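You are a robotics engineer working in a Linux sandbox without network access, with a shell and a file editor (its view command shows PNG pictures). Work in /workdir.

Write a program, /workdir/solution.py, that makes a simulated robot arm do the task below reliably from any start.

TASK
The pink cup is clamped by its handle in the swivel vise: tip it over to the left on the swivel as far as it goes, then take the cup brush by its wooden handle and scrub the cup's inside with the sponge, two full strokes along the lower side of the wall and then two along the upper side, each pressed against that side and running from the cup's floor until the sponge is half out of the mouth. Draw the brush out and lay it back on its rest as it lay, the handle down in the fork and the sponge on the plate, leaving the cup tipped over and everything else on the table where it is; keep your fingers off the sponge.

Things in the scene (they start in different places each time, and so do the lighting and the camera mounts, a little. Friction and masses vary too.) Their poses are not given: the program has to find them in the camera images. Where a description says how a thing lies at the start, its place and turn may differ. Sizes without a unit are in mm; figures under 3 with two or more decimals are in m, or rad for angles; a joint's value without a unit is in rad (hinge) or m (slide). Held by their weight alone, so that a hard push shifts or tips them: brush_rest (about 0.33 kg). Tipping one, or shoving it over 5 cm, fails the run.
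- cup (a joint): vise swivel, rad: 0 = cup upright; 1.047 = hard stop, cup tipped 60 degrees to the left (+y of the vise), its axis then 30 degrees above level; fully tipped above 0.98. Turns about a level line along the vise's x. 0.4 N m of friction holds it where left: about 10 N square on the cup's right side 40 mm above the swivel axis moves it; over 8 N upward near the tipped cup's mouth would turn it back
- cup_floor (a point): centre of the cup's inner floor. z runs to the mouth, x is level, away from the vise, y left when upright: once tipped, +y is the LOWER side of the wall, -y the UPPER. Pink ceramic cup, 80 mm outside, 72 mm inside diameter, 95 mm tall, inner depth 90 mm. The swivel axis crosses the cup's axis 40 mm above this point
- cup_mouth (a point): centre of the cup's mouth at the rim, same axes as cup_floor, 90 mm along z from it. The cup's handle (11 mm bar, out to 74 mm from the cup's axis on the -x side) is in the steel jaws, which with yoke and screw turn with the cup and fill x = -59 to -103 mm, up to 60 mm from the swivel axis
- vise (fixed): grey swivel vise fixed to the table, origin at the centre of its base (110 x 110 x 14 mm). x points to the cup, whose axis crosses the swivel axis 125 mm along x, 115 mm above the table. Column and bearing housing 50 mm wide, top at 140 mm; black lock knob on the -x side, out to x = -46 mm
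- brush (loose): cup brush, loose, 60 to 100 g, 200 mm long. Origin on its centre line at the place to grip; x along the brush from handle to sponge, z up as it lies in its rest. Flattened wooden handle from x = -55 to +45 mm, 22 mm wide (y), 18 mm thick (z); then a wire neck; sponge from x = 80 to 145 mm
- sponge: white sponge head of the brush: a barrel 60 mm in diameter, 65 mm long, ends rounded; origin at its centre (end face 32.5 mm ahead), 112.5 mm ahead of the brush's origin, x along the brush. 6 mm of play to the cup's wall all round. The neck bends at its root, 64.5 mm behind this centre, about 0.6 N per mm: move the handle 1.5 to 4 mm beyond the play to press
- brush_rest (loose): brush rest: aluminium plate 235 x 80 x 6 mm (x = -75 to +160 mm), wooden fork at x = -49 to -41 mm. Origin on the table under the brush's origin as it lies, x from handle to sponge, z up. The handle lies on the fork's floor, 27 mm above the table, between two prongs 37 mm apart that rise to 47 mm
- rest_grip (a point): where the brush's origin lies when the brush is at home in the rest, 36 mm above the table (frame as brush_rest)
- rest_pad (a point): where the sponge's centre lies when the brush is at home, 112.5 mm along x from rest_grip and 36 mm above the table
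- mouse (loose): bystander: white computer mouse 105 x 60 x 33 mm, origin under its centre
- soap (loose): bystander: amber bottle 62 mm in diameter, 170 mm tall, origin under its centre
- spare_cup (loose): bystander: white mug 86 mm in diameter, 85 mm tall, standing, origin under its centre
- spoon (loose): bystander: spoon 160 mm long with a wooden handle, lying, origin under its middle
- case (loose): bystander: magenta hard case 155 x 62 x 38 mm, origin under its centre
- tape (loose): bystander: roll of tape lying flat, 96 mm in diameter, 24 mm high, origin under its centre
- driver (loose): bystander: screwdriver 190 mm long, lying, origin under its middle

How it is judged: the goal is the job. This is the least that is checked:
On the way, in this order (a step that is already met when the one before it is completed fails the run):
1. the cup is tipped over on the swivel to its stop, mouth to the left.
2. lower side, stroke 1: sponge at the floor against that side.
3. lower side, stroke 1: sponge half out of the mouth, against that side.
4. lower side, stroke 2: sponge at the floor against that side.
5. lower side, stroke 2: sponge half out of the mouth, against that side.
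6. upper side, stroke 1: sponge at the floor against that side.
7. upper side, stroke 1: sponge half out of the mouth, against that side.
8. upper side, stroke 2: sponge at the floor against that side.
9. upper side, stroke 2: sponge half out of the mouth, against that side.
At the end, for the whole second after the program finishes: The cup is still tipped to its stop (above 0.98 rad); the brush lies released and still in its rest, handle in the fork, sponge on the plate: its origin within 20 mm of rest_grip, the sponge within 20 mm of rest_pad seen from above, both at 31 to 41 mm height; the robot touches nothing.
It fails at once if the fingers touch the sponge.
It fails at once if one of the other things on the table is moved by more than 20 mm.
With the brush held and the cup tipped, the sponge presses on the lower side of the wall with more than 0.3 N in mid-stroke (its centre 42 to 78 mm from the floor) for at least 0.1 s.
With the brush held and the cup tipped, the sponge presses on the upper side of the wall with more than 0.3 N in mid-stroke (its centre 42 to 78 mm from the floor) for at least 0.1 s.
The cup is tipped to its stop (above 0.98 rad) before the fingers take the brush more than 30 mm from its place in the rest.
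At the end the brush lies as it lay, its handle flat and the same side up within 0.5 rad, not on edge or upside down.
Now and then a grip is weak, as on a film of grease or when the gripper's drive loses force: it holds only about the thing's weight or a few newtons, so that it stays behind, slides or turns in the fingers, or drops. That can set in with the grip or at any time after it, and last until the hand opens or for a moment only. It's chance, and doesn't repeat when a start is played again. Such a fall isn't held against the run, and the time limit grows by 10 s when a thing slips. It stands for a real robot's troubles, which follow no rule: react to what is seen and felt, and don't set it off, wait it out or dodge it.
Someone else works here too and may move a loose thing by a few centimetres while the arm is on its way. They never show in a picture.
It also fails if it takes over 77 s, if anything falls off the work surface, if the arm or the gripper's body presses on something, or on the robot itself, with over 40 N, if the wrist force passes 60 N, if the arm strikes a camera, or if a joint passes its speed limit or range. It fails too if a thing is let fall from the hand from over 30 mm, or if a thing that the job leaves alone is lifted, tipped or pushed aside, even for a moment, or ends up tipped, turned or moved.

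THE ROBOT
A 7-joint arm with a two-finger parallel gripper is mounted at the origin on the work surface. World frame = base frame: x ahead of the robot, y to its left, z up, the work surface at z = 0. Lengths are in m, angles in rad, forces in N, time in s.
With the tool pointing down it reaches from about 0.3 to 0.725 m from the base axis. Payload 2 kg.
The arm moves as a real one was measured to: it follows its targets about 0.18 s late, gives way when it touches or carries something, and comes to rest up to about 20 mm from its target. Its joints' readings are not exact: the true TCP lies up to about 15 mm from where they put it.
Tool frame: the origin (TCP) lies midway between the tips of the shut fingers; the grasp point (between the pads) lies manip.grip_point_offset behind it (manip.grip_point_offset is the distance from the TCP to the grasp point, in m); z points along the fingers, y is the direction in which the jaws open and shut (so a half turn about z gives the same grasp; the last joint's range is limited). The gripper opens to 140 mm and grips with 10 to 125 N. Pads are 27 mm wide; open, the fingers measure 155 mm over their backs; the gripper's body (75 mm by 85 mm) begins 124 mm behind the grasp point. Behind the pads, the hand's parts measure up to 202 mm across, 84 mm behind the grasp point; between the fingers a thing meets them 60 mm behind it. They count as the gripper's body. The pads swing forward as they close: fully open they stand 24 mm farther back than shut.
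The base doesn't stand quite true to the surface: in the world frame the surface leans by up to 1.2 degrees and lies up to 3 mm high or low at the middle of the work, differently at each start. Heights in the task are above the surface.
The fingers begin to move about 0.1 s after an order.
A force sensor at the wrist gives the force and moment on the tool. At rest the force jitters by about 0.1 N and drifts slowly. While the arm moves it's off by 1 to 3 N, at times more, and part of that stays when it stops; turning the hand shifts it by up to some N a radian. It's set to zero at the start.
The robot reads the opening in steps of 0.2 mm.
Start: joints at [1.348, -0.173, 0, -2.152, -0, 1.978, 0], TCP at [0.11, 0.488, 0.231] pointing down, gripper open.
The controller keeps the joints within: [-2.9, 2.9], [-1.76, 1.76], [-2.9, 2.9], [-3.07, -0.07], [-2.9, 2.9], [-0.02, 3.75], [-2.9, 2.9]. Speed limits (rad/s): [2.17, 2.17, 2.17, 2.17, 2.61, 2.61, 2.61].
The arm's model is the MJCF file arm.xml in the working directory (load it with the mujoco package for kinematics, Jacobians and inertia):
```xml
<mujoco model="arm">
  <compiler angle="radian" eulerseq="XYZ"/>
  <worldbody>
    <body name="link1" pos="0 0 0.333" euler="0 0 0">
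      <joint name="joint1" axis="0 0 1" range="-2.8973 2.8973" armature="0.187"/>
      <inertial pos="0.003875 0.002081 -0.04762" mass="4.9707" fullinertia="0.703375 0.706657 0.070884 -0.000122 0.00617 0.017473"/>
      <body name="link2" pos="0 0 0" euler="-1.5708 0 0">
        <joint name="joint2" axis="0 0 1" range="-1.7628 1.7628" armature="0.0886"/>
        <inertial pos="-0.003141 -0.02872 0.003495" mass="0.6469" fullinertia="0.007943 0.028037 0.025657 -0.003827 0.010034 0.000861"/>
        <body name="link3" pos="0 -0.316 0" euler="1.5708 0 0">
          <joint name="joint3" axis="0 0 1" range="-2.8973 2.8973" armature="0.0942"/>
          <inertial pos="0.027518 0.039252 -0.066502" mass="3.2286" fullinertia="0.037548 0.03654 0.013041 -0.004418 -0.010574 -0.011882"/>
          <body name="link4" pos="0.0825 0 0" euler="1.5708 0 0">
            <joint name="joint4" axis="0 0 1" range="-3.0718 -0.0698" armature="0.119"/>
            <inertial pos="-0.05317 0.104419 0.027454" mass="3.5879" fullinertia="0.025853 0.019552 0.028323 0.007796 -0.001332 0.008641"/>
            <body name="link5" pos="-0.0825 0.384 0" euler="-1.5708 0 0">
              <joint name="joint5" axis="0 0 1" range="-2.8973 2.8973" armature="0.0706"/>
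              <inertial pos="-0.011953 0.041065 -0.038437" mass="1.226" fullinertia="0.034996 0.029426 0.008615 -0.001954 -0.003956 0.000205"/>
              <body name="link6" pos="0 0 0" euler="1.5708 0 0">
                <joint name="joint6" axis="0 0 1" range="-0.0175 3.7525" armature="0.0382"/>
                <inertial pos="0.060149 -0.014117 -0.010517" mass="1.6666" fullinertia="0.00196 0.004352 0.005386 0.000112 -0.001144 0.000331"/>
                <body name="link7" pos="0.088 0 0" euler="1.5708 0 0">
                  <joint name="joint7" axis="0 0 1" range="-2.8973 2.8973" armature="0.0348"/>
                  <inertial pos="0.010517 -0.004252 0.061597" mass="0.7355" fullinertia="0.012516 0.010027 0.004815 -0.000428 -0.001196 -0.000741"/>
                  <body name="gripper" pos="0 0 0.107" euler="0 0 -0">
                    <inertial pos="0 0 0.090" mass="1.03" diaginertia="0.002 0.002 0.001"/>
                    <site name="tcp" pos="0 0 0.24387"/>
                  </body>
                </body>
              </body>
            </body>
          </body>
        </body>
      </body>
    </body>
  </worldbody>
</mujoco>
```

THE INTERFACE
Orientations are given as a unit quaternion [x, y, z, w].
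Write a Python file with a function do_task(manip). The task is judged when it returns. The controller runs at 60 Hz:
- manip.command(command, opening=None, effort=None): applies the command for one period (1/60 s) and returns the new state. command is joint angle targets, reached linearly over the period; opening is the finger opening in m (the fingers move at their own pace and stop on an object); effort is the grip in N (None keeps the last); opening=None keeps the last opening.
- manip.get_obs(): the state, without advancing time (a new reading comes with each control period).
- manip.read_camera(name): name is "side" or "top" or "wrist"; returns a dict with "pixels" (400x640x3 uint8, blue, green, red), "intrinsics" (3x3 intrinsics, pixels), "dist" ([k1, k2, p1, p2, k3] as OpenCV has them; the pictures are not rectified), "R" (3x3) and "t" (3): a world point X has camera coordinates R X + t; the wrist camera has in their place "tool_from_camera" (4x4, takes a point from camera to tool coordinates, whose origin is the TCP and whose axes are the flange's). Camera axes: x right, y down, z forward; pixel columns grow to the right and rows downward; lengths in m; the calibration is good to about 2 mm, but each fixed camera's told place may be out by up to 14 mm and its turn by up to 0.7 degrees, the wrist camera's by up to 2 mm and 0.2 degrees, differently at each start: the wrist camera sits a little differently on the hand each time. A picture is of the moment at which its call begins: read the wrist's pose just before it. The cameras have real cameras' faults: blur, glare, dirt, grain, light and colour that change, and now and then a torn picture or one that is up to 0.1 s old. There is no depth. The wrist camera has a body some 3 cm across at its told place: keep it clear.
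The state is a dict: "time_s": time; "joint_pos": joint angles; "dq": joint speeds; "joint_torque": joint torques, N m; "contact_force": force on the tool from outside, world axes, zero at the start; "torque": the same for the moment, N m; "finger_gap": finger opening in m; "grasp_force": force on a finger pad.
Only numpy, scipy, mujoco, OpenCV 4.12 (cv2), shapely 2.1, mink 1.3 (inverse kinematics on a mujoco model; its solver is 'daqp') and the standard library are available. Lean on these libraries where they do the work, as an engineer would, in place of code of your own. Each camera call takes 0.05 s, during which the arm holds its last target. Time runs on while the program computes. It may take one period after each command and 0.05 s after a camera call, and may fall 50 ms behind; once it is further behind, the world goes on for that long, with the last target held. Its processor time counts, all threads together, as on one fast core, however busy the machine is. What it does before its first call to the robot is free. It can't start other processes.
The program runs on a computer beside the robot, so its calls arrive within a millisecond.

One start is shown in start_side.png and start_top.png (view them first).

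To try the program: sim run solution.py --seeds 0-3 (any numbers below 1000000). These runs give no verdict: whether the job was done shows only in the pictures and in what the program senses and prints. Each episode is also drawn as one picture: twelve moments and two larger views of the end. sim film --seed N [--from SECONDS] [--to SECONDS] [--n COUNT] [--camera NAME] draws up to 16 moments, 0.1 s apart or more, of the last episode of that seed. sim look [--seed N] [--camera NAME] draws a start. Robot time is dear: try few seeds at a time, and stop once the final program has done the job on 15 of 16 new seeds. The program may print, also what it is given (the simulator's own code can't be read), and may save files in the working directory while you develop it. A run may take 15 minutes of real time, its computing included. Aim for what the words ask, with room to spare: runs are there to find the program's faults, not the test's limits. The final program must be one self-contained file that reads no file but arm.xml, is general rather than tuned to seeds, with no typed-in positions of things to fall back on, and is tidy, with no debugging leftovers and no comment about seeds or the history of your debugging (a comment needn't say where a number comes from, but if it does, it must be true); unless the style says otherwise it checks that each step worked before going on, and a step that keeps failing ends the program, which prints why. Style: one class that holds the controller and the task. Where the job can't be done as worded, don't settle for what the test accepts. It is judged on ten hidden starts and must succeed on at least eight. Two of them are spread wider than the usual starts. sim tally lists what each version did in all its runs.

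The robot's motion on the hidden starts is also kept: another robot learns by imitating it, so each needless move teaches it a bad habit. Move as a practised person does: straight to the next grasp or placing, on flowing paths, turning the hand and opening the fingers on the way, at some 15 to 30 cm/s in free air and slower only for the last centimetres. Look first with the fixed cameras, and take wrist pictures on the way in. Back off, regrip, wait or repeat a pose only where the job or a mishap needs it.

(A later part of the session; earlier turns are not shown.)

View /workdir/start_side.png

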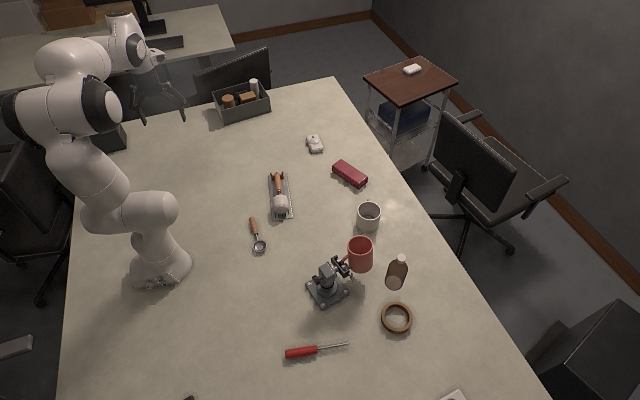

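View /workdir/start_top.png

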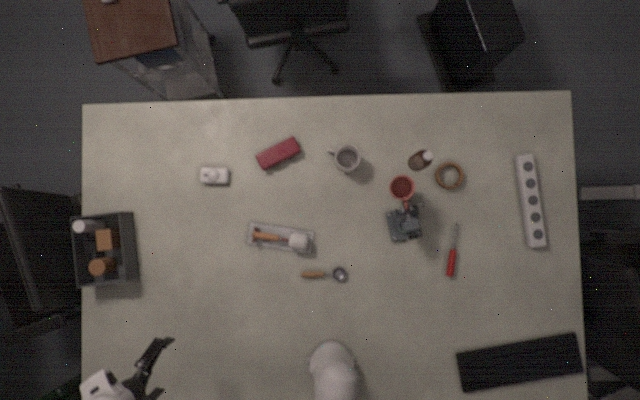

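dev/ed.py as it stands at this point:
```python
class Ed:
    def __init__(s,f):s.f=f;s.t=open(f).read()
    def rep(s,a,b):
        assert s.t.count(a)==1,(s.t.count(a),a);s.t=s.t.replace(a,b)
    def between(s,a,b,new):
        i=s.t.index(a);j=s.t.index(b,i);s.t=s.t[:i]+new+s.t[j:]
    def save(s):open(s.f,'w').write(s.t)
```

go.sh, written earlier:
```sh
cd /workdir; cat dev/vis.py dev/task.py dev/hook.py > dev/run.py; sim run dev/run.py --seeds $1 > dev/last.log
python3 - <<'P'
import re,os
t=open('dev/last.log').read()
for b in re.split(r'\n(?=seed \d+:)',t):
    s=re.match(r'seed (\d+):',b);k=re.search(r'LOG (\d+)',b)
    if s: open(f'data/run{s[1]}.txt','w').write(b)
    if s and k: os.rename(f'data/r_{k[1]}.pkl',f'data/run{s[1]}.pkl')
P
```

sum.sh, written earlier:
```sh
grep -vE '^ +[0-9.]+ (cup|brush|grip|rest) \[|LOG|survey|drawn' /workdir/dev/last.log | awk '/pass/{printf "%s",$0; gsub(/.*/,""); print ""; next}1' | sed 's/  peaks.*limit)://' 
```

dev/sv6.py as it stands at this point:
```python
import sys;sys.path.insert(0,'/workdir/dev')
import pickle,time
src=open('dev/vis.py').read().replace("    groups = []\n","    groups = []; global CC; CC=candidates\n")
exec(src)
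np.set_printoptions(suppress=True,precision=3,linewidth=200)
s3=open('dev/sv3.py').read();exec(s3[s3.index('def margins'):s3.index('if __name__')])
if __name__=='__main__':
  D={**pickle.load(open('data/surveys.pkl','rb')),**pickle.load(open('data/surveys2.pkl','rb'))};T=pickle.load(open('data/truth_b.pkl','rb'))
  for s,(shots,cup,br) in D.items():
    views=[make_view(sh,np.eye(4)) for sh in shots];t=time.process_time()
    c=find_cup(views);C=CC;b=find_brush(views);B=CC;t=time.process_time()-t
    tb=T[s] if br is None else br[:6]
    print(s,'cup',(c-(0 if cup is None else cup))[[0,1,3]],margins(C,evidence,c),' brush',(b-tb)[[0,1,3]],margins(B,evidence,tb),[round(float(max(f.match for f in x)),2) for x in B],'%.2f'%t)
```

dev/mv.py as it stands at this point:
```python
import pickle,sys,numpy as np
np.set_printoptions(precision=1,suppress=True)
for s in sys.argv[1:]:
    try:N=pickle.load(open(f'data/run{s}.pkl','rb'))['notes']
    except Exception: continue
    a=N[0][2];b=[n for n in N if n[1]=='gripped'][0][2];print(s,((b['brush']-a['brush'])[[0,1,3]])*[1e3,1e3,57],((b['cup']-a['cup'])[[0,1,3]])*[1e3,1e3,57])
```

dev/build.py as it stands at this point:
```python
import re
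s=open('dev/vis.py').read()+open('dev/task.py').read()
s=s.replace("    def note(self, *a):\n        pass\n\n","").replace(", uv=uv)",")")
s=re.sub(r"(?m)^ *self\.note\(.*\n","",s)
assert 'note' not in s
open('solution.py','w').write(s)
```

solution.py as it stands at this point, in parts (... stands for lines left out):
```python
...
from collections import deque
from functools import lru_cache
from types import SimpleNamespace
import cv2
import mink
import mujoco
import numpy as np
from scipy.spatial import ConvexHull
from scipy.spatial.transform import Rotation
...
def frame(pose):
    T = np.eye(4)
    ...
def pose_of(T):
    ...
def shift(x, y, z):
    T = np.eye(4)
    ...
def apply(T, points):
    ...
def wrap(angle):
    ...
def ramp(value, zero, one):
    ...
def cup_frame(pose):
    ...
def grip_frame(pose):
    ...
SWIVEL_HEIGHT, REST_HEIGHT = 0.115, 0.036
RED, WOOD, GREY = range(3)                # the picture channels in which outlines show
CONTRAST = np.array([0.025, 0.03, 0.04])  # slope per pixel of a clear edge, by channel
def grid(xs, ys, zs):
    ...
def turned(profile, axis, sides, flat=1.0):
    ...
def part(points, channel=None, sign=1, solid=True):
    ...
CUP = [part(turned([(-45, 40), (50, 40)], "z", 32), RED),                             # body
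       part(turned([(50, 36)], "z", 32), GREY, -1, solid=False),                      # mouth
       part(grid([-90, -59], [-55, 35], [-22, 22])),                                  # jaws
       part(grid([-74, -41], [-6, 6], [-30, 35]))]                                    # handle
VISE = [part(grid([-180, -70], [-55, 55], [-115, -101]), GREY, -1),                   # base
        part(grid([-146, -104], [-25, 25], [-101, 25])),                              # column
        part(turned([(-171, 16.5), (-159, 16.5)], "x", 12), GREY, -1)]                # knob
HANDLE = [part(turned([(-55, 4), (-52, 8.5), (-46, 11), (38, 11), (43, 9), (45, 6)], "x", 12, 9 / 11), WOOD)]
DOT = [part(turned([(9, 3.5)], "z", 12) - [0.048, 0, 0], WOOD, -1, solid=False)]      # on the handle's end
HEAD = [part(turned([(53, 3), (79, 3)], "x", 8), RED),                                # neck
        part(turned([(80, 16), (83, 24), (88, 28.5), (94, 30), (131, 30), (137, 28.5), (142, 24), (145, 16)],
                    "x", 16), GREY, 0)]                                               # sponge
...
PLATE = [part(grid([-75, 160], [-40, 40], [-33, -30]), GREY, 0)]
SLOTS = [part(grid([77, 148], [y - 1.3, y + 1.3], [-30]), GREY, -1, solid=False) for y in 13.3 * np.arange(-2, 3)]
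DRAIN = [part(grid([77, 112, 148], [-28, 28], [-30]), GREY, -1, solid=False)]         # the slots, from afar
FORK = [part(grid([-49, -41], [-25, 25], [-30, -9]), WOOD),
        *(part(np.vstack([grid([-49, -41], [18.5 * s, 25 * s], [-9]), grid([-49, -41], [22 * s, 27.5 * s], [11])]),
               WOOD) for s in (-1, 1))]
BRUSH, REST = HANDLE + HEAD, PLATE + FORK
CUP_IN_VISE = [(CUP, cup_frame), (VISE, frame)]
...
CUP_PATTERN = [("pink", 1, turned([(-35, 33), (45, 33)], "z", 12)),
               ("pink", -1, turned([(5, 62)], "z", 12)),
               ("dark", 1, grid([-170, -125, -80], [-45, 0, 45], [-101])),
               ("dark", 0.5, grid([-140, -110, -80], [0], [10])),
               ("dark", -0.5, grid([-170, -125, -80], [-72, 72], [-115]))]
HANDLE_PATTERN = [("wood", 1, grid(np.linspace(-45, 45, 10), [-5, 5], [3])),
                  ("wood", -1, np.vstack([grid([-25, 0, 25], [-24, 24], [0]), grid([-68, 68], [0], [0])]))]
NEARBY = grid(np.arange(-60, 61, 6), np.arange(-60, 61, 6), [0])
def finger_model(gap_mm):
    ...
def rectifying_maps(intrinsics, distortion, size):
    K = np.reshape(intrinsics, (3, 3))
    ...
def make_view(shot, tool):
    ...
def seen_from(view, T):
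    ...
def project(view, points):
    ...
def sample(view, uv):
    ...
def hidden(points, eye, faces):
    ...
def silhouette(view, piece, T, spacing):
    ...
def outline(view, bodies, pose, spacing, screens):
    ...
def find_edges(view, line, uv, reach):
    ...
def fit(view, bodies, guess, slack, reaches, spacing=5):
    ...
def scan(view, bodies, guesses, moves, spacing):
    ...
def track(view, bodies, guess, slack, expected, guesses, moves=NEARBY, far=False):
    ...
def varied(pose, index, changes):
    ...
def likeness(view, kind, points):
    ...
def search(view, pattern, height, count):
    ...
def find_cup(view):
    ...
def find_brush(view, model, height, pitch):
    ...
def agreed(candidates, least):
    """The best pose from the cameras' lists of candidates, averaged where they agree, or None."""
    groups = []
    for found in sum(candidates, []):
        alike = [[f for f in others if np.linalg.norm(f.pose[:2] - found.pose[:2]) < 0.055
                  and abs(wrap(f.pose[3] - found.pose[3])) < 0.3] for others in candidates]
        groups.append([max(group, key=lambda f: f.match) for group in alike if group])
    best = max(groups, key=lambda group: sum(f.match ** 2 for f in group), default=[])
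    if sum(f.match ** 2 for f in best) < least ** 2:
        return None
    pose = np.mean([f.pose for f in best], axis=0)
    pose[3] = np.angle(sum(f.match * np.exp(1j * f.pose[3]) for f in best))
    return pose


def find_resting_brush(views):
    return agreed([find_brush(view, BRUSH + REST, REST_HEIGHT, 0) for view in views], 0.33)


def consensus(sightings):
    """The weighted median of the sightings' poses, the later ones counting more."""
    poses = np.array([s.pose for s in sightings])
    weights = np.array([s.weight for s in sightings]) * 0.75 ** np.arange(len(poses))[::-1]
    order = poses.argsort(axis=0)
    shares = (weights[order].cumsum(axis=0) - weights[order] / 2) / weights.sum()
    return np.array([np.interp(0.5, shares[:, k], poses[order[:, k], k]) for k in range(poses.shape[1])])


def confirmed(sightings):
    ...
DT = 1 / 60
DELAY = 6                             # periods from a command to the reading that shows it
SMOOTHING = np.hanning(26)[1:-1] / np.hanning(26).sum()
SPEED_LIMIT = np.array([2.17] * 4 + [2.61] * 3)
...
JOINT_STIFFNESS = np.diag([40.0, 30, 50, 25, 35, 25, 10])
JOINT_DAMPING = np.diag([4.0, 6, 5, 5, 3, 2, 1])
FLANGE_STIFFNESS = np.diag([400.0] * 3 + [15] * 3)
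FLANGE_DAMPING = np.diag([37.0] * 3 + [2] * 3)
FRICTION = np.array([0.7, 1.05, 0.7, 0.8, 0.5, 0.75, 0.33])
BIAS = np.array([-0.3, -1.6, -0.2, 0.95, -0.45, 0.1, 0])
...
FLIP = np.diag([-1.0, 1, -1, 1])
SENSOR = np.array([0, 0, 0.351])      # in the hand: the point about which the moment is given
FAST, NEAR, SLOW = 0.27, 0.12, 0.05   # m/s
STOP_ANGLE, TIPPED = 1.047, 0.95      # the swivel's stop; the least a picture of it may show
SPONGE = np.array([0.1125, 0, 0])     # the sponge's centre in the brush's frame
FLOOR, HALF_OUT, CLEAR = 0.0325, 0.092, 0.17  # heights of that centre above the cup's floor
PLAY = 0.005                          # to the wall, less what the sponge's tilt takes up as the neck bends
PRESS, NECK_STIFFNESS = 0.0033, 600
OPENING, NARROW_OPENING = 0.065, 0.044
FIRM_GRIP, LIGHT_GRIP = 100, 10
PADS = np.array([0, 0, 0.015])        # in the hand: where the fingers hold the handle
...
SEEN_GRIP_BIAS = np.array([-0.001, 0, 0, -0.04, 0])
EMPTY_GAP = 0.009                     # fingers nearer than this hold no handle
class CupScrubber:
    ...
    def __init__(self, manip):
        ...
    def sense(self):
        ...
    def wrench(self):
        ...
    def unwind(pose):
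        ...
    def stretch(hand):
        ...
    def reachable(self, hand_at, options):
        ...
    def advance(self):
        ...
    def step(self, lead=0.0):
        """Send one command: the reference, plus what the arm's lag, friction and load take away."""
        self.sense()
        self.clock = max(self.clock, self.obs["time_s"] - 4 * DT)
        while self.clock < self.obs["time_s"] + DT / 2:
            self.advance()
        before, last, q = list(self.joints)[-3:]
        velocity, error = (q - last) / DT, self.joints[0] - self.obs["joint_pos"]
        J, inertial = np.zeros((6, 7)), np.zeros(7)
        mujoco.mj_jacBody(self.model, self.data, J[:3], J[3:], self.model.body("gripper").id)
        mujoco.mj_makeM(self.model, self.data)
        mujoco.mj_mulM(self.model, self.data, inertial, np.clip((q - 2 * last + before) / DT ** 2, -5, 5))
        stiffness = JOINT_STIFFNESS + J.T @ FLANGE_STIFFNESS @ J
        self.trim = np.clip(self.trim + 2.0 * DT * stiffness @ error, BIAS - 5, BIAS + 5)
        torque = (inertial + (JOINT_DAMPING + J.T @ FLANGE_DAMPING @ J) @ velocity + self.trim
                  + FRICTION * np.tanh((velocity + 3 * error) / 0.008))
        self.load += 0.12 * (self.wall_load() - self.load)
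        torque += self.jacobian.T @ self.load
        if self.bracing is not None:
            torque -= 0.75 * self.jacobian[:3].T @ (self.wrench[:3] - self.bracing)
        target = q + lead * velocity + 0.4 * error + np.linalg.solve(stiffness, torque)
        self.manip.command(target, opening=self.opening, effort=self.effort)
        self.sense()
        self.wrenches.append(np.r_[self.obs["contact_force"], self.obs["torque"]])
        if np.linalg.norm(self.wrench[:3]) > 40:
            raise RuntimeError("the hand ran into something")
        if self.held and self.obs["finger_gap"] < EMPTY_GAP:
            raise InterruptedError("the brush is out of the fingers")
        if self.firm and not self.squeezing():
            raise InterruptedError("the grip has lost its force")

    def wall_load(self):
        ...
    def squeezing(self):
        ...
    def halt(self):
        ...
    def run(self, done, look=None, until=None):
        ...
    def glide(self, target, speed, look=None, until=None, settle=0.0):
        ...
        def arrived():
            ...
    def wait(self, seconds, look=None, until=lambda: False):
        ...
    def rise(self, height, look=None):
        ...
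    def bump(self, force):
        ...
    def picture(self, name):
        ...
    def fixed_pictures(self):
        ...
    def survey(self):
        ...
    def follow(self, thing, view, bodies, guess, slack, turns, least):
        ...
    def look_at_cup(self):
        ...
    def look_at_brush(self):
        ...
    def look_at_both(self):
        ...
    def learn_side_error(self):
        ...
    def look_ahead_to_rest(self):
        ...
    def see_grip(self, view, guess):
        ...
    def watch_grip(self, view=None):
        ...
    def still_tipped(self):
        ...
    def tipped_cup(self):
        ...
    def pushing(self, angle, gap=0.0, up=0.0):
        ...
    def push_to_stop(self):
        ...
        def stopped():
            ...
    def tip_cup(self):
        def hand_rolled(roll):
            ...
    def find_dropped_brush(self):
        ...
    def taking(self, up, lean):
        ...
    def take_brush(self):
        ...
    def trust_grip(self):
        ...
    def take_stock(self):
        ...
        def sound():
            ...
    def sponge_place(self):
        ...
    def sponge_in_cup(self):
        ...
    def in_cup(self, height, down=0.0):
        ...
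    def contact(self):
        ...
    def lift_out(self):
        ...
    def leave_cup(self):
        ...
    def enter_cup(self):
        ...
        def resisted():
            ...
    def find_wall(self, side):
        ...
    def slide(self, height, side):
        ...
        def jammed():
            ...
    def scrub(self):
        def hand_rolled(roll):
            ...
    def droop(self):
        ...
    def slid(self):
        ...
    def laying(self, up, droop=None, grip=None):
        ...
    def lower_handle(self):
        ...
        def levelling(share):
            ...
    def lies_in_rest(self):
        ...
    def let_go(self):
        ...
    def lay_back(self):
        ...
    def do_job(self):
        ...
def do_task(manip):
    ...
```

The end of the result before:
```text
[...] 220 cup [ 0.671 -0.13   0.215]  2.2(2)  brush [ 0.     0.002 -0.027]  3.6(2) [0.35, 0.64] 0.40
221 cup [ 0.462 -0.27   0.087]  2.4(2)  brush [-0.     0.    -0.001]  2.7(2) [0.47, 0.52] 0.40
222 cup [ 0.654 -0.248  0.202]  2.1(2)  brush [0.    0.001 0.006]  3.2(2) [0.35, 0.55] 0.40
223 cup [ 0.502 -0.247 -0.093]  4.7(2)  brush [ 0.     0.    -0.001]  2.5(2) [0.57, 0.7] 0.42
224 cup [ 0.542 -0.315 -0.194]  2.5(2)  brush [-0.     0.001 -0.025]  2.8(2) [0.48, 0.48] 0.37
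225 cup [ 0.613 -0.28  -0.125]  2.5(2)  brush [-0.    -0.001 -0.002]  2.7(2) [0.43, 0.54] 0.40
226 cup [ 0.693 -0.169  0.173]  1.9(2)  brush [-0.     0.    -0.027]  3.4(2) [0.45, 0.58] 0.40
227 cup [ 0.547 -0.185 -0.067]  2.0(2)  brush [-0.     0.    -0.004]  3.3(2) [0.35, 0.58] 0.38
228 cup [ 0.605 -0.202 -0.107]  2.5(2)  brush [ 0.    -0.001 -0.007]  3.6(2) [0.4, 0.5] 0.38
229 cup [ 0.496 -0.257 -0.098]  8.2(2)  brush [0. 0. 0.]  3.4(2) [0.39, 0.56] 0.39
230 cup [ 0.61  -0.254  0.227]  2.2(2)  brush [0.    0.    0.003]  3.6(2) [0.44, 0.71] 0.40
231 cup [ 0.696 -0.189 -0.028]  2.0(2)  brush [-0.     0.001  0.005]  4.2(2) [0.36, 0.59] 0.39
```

```bash
cd /workdir && python3 - <<'P'
import sys;sys.path.insert(0,'/workdir/dev')
exec(open('dev/sv6.py').read().split("if __name__=='__main__':\n  D")[0])
D={**pickle.load(open('data/surveys.pkl','rb')),**pickle.load(open('data/surveys2.pkl','rb'))};T=pickle.load(open('data/truth_b.pkl','rb'))
R=[]
for s,(shots,cup,br) in D.items():
    views=[make_view(sh,np.eye(4)) for sh in shots]
    dec=[[p for p in search(v,HANDLE_PATTERN,.016,8) if np.linalg.norm(p[:2]-T[s][:2])<.1] for v in views]
    b=find_brush(views,BRUSH,.016,-.14,.0,dec)
    R.append(np.hypot(*[max([f.match for f in c if np.linalg.norm(f.pose[:2]-b[:2])<.04],default=0) for c in CC]))
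print('false, no decoys',np.sort(R).round(2))
for s in (8,9,10,14):
    L=pickle.load(open(f'data/run{s}.pkl','rb'));P=L['pics'];ix=[i for i,p in enumerate(P) if p[0]=='top']
    mk=lambda i:[make_view(dict(sh,pixels=sh['pixels'] if sh['pixels'].ndim==3 else cv2.imdecode(sh['pixels'],1)),np.eye(4)) for n,o,sh in P[i:i+2]]
    v0=mk(0);rest=find_brush(v0);dec=[[p for p in search(v,HANDLE_PATTERN,.016,8) if np.linalg.norm(p[:2]-rest[:2])>.08] for v in v0]
    for i in ix[1:]:
        b=find_brush(mk(i),BRUSH,.016,-.14,.42,dec);print(s,P[i][1]['time_s'],b,[sorted([round(float(f.match),2) for f in c])[-3:] for c in CC],[n[2]['brush'] for n in L['notes'] if n[1]=='gripped'][-1])
P
```

```text
false, no decoys [0.44 0.46 0.48 0.5  0.51 0.51 0.53 0.53 0.53 0.53 0.54 0.54 0.54 0.54 0.54 0.55 0.55 0.55 0.55 0.55 0.56 0.56 0.57 0.57 0.58 0.58 0.59 0.59 0.59 0.59 0.59 0.6  0.6  0.6  0.6  0.61 0.61 0.62 0.62
 0.62 0.63 0.63 0.63 0.63 0.63 0.63 0.63 0.64 0.64 0.64 0.64 0.64 0.64 0.66 0.68 0.68]
8 24.7167 [ 0.453  0.013  0.017 -1.369 -0.14   0.   ] [[0.39, 0.55, 0.55], [0.36, 0.55, 0.57]] [ 0.465  0.028  0.023 -1.396 -0.12   0.   ]
10 11.5667 [ 0.459  0.287  0.017 -1.688 -0.14   0.   ] [[0.54, 0.54, 0.57], [0.44, 0.47, 0.69]] [ 0.476  0.263  0.041 -1.67  -0.003  0.   ]
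10 26.0833 None [[0.19, 0.2, 0.3], [0.0, 0.0, 0.0]] [ 0.476  0.263  0.041 -1.67  -0.003  0.   ]
10 26.5167 None [[0.35, 0.41], [0.0, 0.0]] [ 0.476  0.263  0.041 -1.67  -0.003  0.   ]
```

```bash
cd /workdir && PYTHONPATH=dev python3 - <<'P'
from ed import Ed
e=Ed('dev/vis.py')
s=open('dev/vis.py').read()
e.rep(s[s.index("def locate("):s.index("    groups = []\n")],'''def locate(views, bodies, guesses, slack, least, decoys=((), ())):
    """The best pose from the two fixed cameras' lists of guesses, averaged where they agree, or None.
    Each camera passes over the places in its list of decoys."""
    def ranked(view, poses, known):
        fits = [fit(view, bodies, pose, slack, [4, 2], 3) for pose in poses]
        fits = [f for f in fits if all(np.linalg.norm(f.pose[:2] - decoy[:2]) > 0.025 for decoy in known)]
        return sorted(fits, key=evidence, reverse=True)

    first = list(map(ranked, views, guesses, decoys))
    # Glare can hide a thing's colour from one camera, so each also tries the other's best.
    borrowed = [[scan(view, bodies, [f.pose], DISCORD, 4) for f in other[:3]] for view, other in zip(views, first[::-1])]
    candidates = [own + more for own, more in zip(first, map(ranked, views, borrowed, decoys))]
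''')
s=open('dev/vis.py').read()
e.rep(s[s.index('''    """The brush, with its rest or alone.'''):s.index("def consensus(")],'''    """The brush with its rest, or alone, from the colour of its handle."""
    guesses = [[pose_of(frame(handle) @ frame([0, 0, 0, turn, pitch, 0]) @ shift(0.005, 0, 0))
                for handle in search(view, HANDLE_PATTERN, height, 6) for turn in (0, np.pi)] for view in views]
    return locate(views, [(model, frame)], guesses, [0.01, 0.01, 0, 0.1, 0, 0], least, decoys)


''')
e.save()
P
python3 dev/sv6.py | awk '{print}' | md5sum; python3 dev/sv6.py | sed -n '1,3p;24p;43p'; python3 - <<'P'
import sys;sys.path.insert(0,'/workdir/dev')
exec(open('dev/sv6.py').read().split("if __name__=='__main__':\n  D")[0])
for s in (8,10):
    L=pickle.load(open(f'data/run{s}.pkl','rb'));P=L['pics'];ix=[i for i,p in enumerate(P) if p[0]=='top']
    mk=lambda i:[make_view(dict(sh,pixels=sh['pixels'] if sh['pixels'].ndim==3 else cv2.imdecode(sh['pixels'],1)),np.eye(4)) for n,o,sh in P[i:i+2]]
    v0=mk(0);rest=find_brush(v0);dec=[[p for p in search(v,HANDLE_PATTERN,.016,8) if np.linalg.norm(p[:2]-rest[:2])>.08] for v in v0]
    for i in ix[1:]:
        b=find_brush(mk(i),BRUSH,.016,-.14,.42,dec);print(s,P[i][1]['time_s'],b,[sorted([round(float(f.match),2) for f in c])[-3:] for c in CC])
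P
python3 dev/build.py; awk 'length>120{print FNR": "$0}' solution.py
```

```text
03a3c9d3114c89c4460137dbd14f08dd  -
0 cup [-0.002  0.006 -0.108]  2.4(2)  brush [-0.008  0.004 -0.029]  2.2(2) [0.46, 0.48] 0.42
1 cup [-0.013  0.011 -0.01 ]  2.5(2)  brush [-0.017 -0.003  0.006]  3.4(2) [0.33, 0.52] 0.42
2 cup [ 0.01   0.011 -0.019]  3.0(2)  brush [0.003 0.011 0.002]  3.2(2) [0.41, 0.7] 0.42
106 cup [-0.009  0.006 -0.012]  1.8(2)  brush [ 0.    -0.001 -0.001]  2.3(2) [0.59, 0.52] 0.41
218 cup [ 0.561 -0.185  0.07 ]  2.0(2)  brush [-0.     0.015  0.017]  2.3(2) [0.28, 0.55] 0.39
8 24.7167 [ 0.453  0.013  0.017 -1.369 -0.14   0.   ] [[0.39, 0.55, 0.55], [0.36, 0.55, 0.57]]
10 11.5667 [ 0.459  0.287  0.017 -1.688 -0.14   0.   ] [[0.54, 0.54, 0.57], [0.44, 0.47, 0.69]]
10 26.0833 None [[0.19, 0.2, 0.3], [0.0, 0.0, 0.0]]
10 26.5167 None [[0.35, 0.41], [0.0, 0.0]]
360:     borrowed = [[scan(view, bodies, [f.pose], DISCORD, 4) for f in other[:3]] for view, other in zip(views, first[::-1])]
```

```bash
cd /workdir && PYTHONPATH=dev python3 - <<'P'
from ed import Ed
e=Ed('dev/vis.py')
e.rep('''    borrowed = [[scan(view, bodies, [f.pose], DISCORD, 4) for f in other[:3]] for view, other in zip(views, first[::-1])]
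''','''    borrowed = [[scan(view, bodies, [f.pose], DISCORD, 4) for f in other[:3]]
                for view, other in zip(views, first[::-1])]
''');e.save()
e=Ed('dev/task.py')
e.rep("np.linalg.norm(self.wrench[:3]) > 40","np.linalg.norm(self.wrench[:3]) > 45");e.save()
P
python3 dev/build.py; bash dev/go.sh 106,218; cat dev/sum.sh; cut -c1-130 data/run218.txt; grep -v "grip \[\|ahead" data/run106.txt | cut -c1-130
```

```text
grep -vE '^ +[0-9.]+ (cup|brush|grip|rest|tip|ahead|error) \[|LOG|survey|drawn' /workdir/dev/last.log | awk '/pass/{printf "%s",$0; gsub(/.*/,""); print ""; next}1' | sed 's/  peaks.*limit)://' 
seed 218: ran (30.18 s, 0.45 s of it while the program computed)
  peaks (forces smoothed over 0.04 s; joint_speed as a share of its limit): {'wrist_N': 24.54, 'joint_speed': 0.45}
  printed:
    0.05 survey
    3.25 cup [ 0.5729 -0.197   0.1176  0.0669  0.0018  0.0001  0.0347] m0.18 s30 v0.27
    3.47 cup [ 0.5735 -0.2012  0.1204  0.0394  0.004   0.0021  0.015 ] m0.23 s56 v0.22
    3.68 cup [ 0.5707 -0.1976  0.1198  0.0953  0.0061 -0.0026  0.0706] m0.43 s90 v0.14
    3.90 cup [ 0.5707 -0.2016  0.1178  0.0762  0.0063 -0.0009  0.0649] m0.41 s72 v0.14
    4.12 cup [ 0.5692 -0.1971  0.1175  0.0908  0.0049 -0.0008  0.0728] m0.39 s51 v0.14
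    4.33 cup [ 0.5692 -0.197   0.1173  0.0848  0.0057 -0.0007  0.0909] m0.37 s37 v0.09
    4.55 cup [ 0.5694 -0.1981  0.1181  0.0632  0.0011 -0.0003  0.0807] m0.40 s36 v0.08
    4.77 cup [ 0.5693 -0.1999  0.1171  0.068   0.0027 -0.0021  0.0058] m0.41 s32 v0.07
    4.97 push
    7.05 stop
    7.42 cup [ 0.5704 -0.1978  0.118   0.0715  0.0056 -0.0053  1.0782] m0.63 s84 v0.07
    7.63 cup [ 0.5703 -0.1983  0.119   0.0737  0.0022 -0.0112  1.0747] m0.65 s107 v0.10
    7.85 cup [ 0.5703 -0.1979  0.1176  0.0793  0.0069 -0.0013  1.13  ] m0.45 s94 v0.10
    8.07 cup [ 0.5707 -0.1982  0.1175  0.0787  0.0073 -0.0082  1.1141] m0.44 s98 v0.10
    8.28 cup [ 0.571  -0.1985  0.1172  0.0763  0.0075 -0.0081  1.1075] m0.50 s114 v0.10
    9.45 brush [ 0.586   0.1885  0.0354 -1.4545 -0.0005  0.    ] m0.54 s59 v0.27
    9.67 brush [ 0.5867  0.1881  0.0357 -1.4561  0.0003  0.    ] m0.59 s80 v0.19
    9.88 brush [ 0.5862  0.1878  0.0369 -1.4529  0.0004  0.    ] m0.65 s94 v0.12
    10.10 brush [ 0.5855  0.1881  0.0374 -1.4532  0.      0.    ] m0.64 s100 v0.12
    10.32 brush [ 0.585   0.1886  0.0374 -1.4514  0.001   0.    ] m0.62 s105 v0.10
    10.53 brush [ 0.5847  0.1886  0.0381 -1.4537  0.0009  0.    ] m0.61 s110 v0.07
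    10.75 brush [ 0.5843  0.1888  0.0373 -1.4525  0.0013  0.    ] m0.58 s110 v0.08
    10.97 brush [ 0.5841  0.1887  0.0402 -1.452  -0.0003  0.    ] m0.63 s119 v0.05
    11.18 brush [ 0.584   0.1889  0.0406 -1.4518 -0.      0.    ] m0.65 s124 v0.04
    11.37 error [ 0.5647  0.2058  0.0402 -1.4534  0.      0.    ] m0.64 s48 v0.00
    11.75 grip [-0.002  -0.001   0.0132  0.4913  0.0024] m0.62 s88 v0.00
    11.75 gripped
    11.82 grip [-0.0036 -0.0012  0.0107  0.4645  0.0037] m0.65 s91 v0.00
    12.03 grip [-0.0036 -0.0012  0.0108  0.4698  0.0043] m0.62 s90 v0.04
    12.25 grip [-0.0039 -0.0013  0.0101  0.4623  0.0061] m0.60 s86 v0.11
    12.47 grip [-0.0039 -0.0012  0.0106  0.4574  0.0066] m0.54 s77 v0.18
    12.68 grip [-0.004  -0.0011  0.0108  0.4625  0.0038] m0.49 s71 v0.19
    12.90 grip [-0.0042 -0.0011  0.0097  0.4561  0.0047] m0.49 s70 v0.21
    13.12 grip [-0.0041 -0.001   0.0096  0.4571  0.0022] m0.48 s68 v0.27
    13.33 grip [-0.0038 -0.0008  0.0114  0.4596 -0.0011] m0.58 s82 v0.23
    13.55 grip [-0.0037 -0.0008  0.0114  0.4628 -0.0011] m0.62 s88 v0.18
    13.77 grip [-0.0033 -0.0007  0.0125  0.4705 -0.0017] m0.63 s90 v0.07
    13.98 grip [-0.0034 -0.0007  0.0124  0.4695 -0.0016] m0.62 s88 v0.08
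    14.20 grip [-0.0032 -0.0007  0.0127  0.4723 -0.0018] m0.61 s87 v0.08
    14.42 grip [-0.0034 -0.0007  0.0125  0.4675 -0.001 ] m0.61 s88 v0.08
    14.63 grip [-0.0034 -0.0007  0.0125  0.4636 -0.0005] m0.62 s79 v0.08
    14.85 grip [-0.0033 -0.0007  0.0124  0.4684 -0.0002] m0.62 s72 v0.08
    15.75 floor 0.0032 [0. 0. 0.]
    15.75 grip [-0.0035 -0.0008  0.0115  0.5349  0.0001] m0.66 s42 v0.01
    16.73 wall [ 0.         -0.00145633  0.00318658]
    17.00 tip [ 0.5716 -0.1972  0.1212  0.0805  0.0072 -0.0081  1.0635] m0.55 s97 v0.00
    17.98 grip [-0.0035 -0.0008  0.0126  0.4435  0.0011] m0.59 s75 v0.04
    17.98 pass 0.092 [-0.03 -1.39 -0.73] [-0.0001 -0.001   0.0032] 0.0906
    19.00 grip [-0.0036 -0.0008  0.0113  0.5286 -0.0003] m0.66 s43 v0.04
    19.00 pass 0.033 [-0.06 -1.55  0.76] [-0.0002 -0.0006  0.0032] 0.0342
    20.00 grip [-0.0035 -0.0007  0.0126  0.4363  0.0021] m0.59 s75 v0.04
    20.00 pass 0.092 [ 0.01 -1.41 -0.95] [-0.0002 -0.0001  0.0032] 0.0904
    21.42 grip [-0.0035 -0.0008  0.0116  0.5341  0.0002] m0.62 s40 v0.04
    21.42 pass 0.033 [-0.01  2.21  0.62] [-0.0002  0.0001  0.0032] 0.0340
    22.43 grip [-0.0035 -0.0007  0.0122  0.4928 -0.0001] m0.65 s80 v0.04
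    22.43 pass 0.092 [ 0.01  2.24 -1.1 ] [-0.0002  0.0003  0.0032] 0.0907
    23.43 grip [-0.0034 -0.0008  0.0117  0.5339  0.0004] m0.62 s41 v0.04
    23.43 pass 0.033 [0.   2.08 0.6 ] [-0.0002  0.0004  0.0032] 0.0342
    23.48 tip [ 0.5716 -0.1978  0.1207  0.0761  0.0072 -0.0081  1.0649] m0.56 s101 v0.01
    24.47 grip [-0.0038 -0.0008  0.0119  0.4839  0.0003] m0.65 s81 v0.04
    24.47 pass 0.092 [ 0.01  1.9  -0.92] [-0.0002  0.0003  0.0032] 0.0902
    24.68 grip [-0.0035 -0.0007  0.0123  0.4871  0.0004] m0.64 s81 v0.02
    24.90 grip [-0.0036 -0.0008  0.0123  0.4617  0.0002] m0.63 s83 v0.08
    25.12 grip [-0.0033 -0.0007  0.0125  0.4721 -0.0017] m0.60 s86 v0.12
    25.33 grip [-0.0033 -0.0007  0.0125  0.4704 -0.0015] m0.62 s89 v0.14
    25.55 ahead [ 0.5656  0.2064  0.0402 -1.4613  0.      0.    ] m0.40 s23 v0.27
    25.77 grip [-0.0035 -0.0007  0.0124  0.4673 -0.0009] m0.52 s75 v0.27
    25.98 ahead [ 0.5656  0.2052  0.0402 -1.4661  0.      0.    ] m0.41 s33 v0.26
    26.20 grip [-0.0038 -0.0009  0.0118  0.4634  0.0011] m0.52 s73 v0.14
    26.42 ahead [ 0.5656  0.2059  0.0402 -1.4632  0.      0.    ] m0.41 s31 v0.11
    26.63 grip [-0.0038 -0.0011  0.0111  0.4658  0.0042] m0.52 s74 v0.12
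    26.85 grip [-0.0038 -0.0011  0.0107  0.4649  0.0042] m0.55 s80 v0.07
    27.07 grip [-0.0038 -0.0012  0.0104  0.4654  0.0046] m0.57 s82 v0.04
    27.28 grip [-0.0039 -0.0012  0.0103  0.4661  0.0048] m0.62 s89 v0.05
    27.50 grip [-0.0039 -0.0012  0.0103  0.465   0.0042] m0.64 s92 v0.03
    27.83 brush [ 0.583   0.1933  0.0401 -1.457   0.0013 -0.    ] m0.65 s123 v0.00
    27.83 rest [ 0.5849  0.1896  0.0386 -1.4486  0.      0.    ] m0.56 s75 v0.00
    28.05 brush [ 0.5831  0.1934  0.0398 -1.4568 -0.0039 -0.    ] m0.65 s123 v0.06
    28.05 rest [ 0.585   0.1896  0.0388 -1.4489  0.      0.    ] m0.53 s75 v0.06
    28.27 brush [ 0.5835  0.1933  0.038  -1.4571 -0.0002  0.    ] m0.63 s116 v0.16
    28.27 rest [ 0.5858  0.189   0.0399 -1.4519  0.      0.    ] m0.41 s65 v0.16
    28.48 brush [ 0.5836  0.1933  0.0388 -1.4587  0.0056  0.    ] m0.63 s105 v0.11
    28.48 rest [ 0.586   0.1889  0.0423 -1.454   0.      0.    ] m0.42 s65 v0.11
    28.70 brush [ 0.5845  0.1927  0.0383 -1.4588  0.0052  0.    ] m0.72 s117 v0.01
    28.70 rest [ 0.5872  0.1886  0.0389 -1.4596  0.      0.    ] m0.49 s73 v0.01
    28.77 lies [-0.0046 -0.0019 -0.0017] [ 0.1079 -0.0023 -0.0021]
    Done.
    LOG 1799223691125056
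seed 106 drawn, picture: /workdir/pics/film_94_106.png
seed 218 drawn, picture: /workdir/pics/film_94_218.png
2 run
seed 106: ran (30.9 s, 0.53 s of it while the program computed)
  peaks (forces smoothed over 0.04 s; joint_speed as a share of its limit): {'wrist_N': 23.86, 'joint_speed': 0.42}
  printed:
    0.05 survey
    3.45 cup [ 0.6832 -0.1501  0.1159  0.1882 -0.0005  0.0002  0.0583] m0.21 s37 v0.27
    3.67 cup [ 0.6799 -0.1462  0.118   0.2088 -0.0125  0.0002 -0.0441] m0.27 s61 v0.21
    3.88 cup [ 0.6767 -0.1426  0.1179  0.195  -0.0191  0.0006  0.0079] m0.42 s86 v0.14
    4.10 cup [ 0.6766 -0.144   0.1174  0.2096 -0.0162 -0.0003  0.0449] m0.42 s67 v0.14
    4.32 cup [ 0.6776 -0.1473  0.1148  0.19   -0.0163  0.0002  0.0539] m0.34 s40 v0.14
    4.53 cup [ 0.6771 -0.1435  0.1158  0.1983 -0.0068 -0.      0.0727] m0.42 s40 v0.08
    4.75 cup [ 0.677  -0.1431  0.1169  0.1884 -0.005  -0.0003  0.0823] m0.43 s37 v0.08
    4.97 cup [ 0.6768 -0.1422  0.1172  0.191  -0.0043 -0.0002  0.0965] m0.40 s31 v0.08
    5.05 push
    7.10 stop
    7.47 cup [ 0.677  -0.1446  0.1167  0.1877 -0.0146  0.      1.0524] m0.62 s87 v0.07
    7.68 cup [ 0.6768 -0.1447  0.1171  0.1886 -0.0142  0.0003  1.0664] m0.61 s105 v0.10
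    7.90 cup [ 0.6771 -0.145   0.1165  0.1957 -0.0069  0.0016  1.119 ] m0.51 s108 v0.10
    8.12 cup [ 0.6774 -0.1453  0.1168  0.1927 -0.0066  0.002   1.1094] m0.51 s115 v0.10
    8.33 cup [ 0.6778 -0.1453  0.1171  0.192  -0.0053  0.0028  1.0998] m0.51 s115 v0.10
    9.73 brush [ 0.4895  0.257   0.025  -1.3     0.0003  0.    ] m0.38 s41 v0.27
    9.95 brush [ 0.4905  0.2551  0.03   -1.2893 -0.0009  0.    ] m0.54 s74 v0.18
    10.17 brush [ 0.4895  0.2557  0.0367 -1.2826 -0.0018  0.    ] m0.69 s101 v0.12
    10.38 brush [ 0.489   0.2559  0.0387 -1.2835 -0.0006  0.    ] m0.65 s102 v0.12
    10.60 brush [ 0.4884  0.2562  0.0409 -1.2842 -0.0004  0.    ] m0.59 s99 v0.09
    10.82 brush [ 0.4879  0.2562  0.0418 -1.2842 -0.0007  0.    ] m0.62 s111 v0.07
    11.03 brush [ 0.4874  0.2571  0.0429 -1.2835 -0.0009  0.    ] m0.57 s110 v0.07
    11.25 brush [ 0.487   0.2574  0.0425 -1.2828 -0.0038  0.    ] m0.59 s114 v0.04
    11.47 brush [ 0.4867  0.2576  0.042  -1.282  -0.0041  0.    ] m0.60 s116 v0.04
    11.65 error [ 0.4726  0.2429  0.0421 -1.2841  0.      0.    ] m0.47 s42 v0.00
    12.03 gripped
    16.18 floor 0.0024 [ 0.         -0.00000011  0.        ]
    17.15 wall [ 0.         -0.00090463  0.00240691]
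    17.42 tip [ 0.6777 -0.1443  0.1209  0.1929 -0.0067  0.0019  1.0576] m0.56 s100 v0.00
    18.38 pass 0.092 [-0.08 -1.62 -0.91] [-0.0002 -0.0006  0.0024] 0.0906
    19.42 pass 0.033 [-0.11 -2.24  1.18] [-0.0004 -0.0008  0.0024] 0.0342
    20.40 pass 0.092 [-0.03 -1.8  -0.95] [-0.0004 -0.0007  0.0024] 0.0901
    21.80 pass 0.033 [0.02 2.65 0.79] [-0.0004 -0.0001  0.0024] 0.0339
    22.80 pass 0.092 [-0.01  2.38 -1.24] [-0.0004  0.0002  0.0024] 0.0907
    23.82 pass 0.033 [0.01 1.74 1.02] [-0.0004  0.      0.0024] 0.0339
    23.87 tip [ 0.678  -0.1452  0.1203  0.1926 -0.0067  0.0019  1.0609] m0.55 s106 v0.01
    24.85 pass 0.092 [-0.01  1.74 -0.82] [-0.0004 -0.0002  0.0024] 0.0906
    28.53 brush [ 0.4859  0.2623  0.0416 -1.2875 -0.0216  0.    ] m0.60 s116 v0.00
    28.53 rest [ 0.4893  0.2575  0.0413 -1.2877  0.      0.    ] m0.46 s63 v0.00
    28.75 brush [ 0.486   0.2625  0.0417 -1.2894 -0.0281  0.    ] m0.61 s117 v0.05
    28.75 rest [ 0.4896  0.2577  0.0414 -1.2887  0.      0.    ] m0.47 s68 v0.05
    28.97 brush [ 0.4864  0.2622  0.0409 -1.2882 -0.0218  0.    ] m0.57 s107 v0.16
    28.97 rest [ 0.4904  0.2573  0.0417 -1.288   0.      0.    ] m0.45 s66 v0.16
    29.18 brush [ 0.4875  0.2611  0.0379 -1.2924 -0.031   0.    ] m0.61 s102 v0.12
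    29.18 rest [ 0.4912  0.2569  0.0397 -1.2854  0.      0.    ] m0.44 s69 v0.12
    29.40 brush [ 0.4878  0.2611  0.0397 -1.2914 -0.0229  0.    ] m0.67 s109 v0.01
    29.40 rest [ 0.4914  0.2569  0.0399 -1.2857  0.      0.    ] m0.58 s80 v0.01
    29.47 lies [-0.0056 -0.0022 -0.0019] [ 0.1069 -0.0027  0.0007]
    Done.
    LOG 1799223689853773
```

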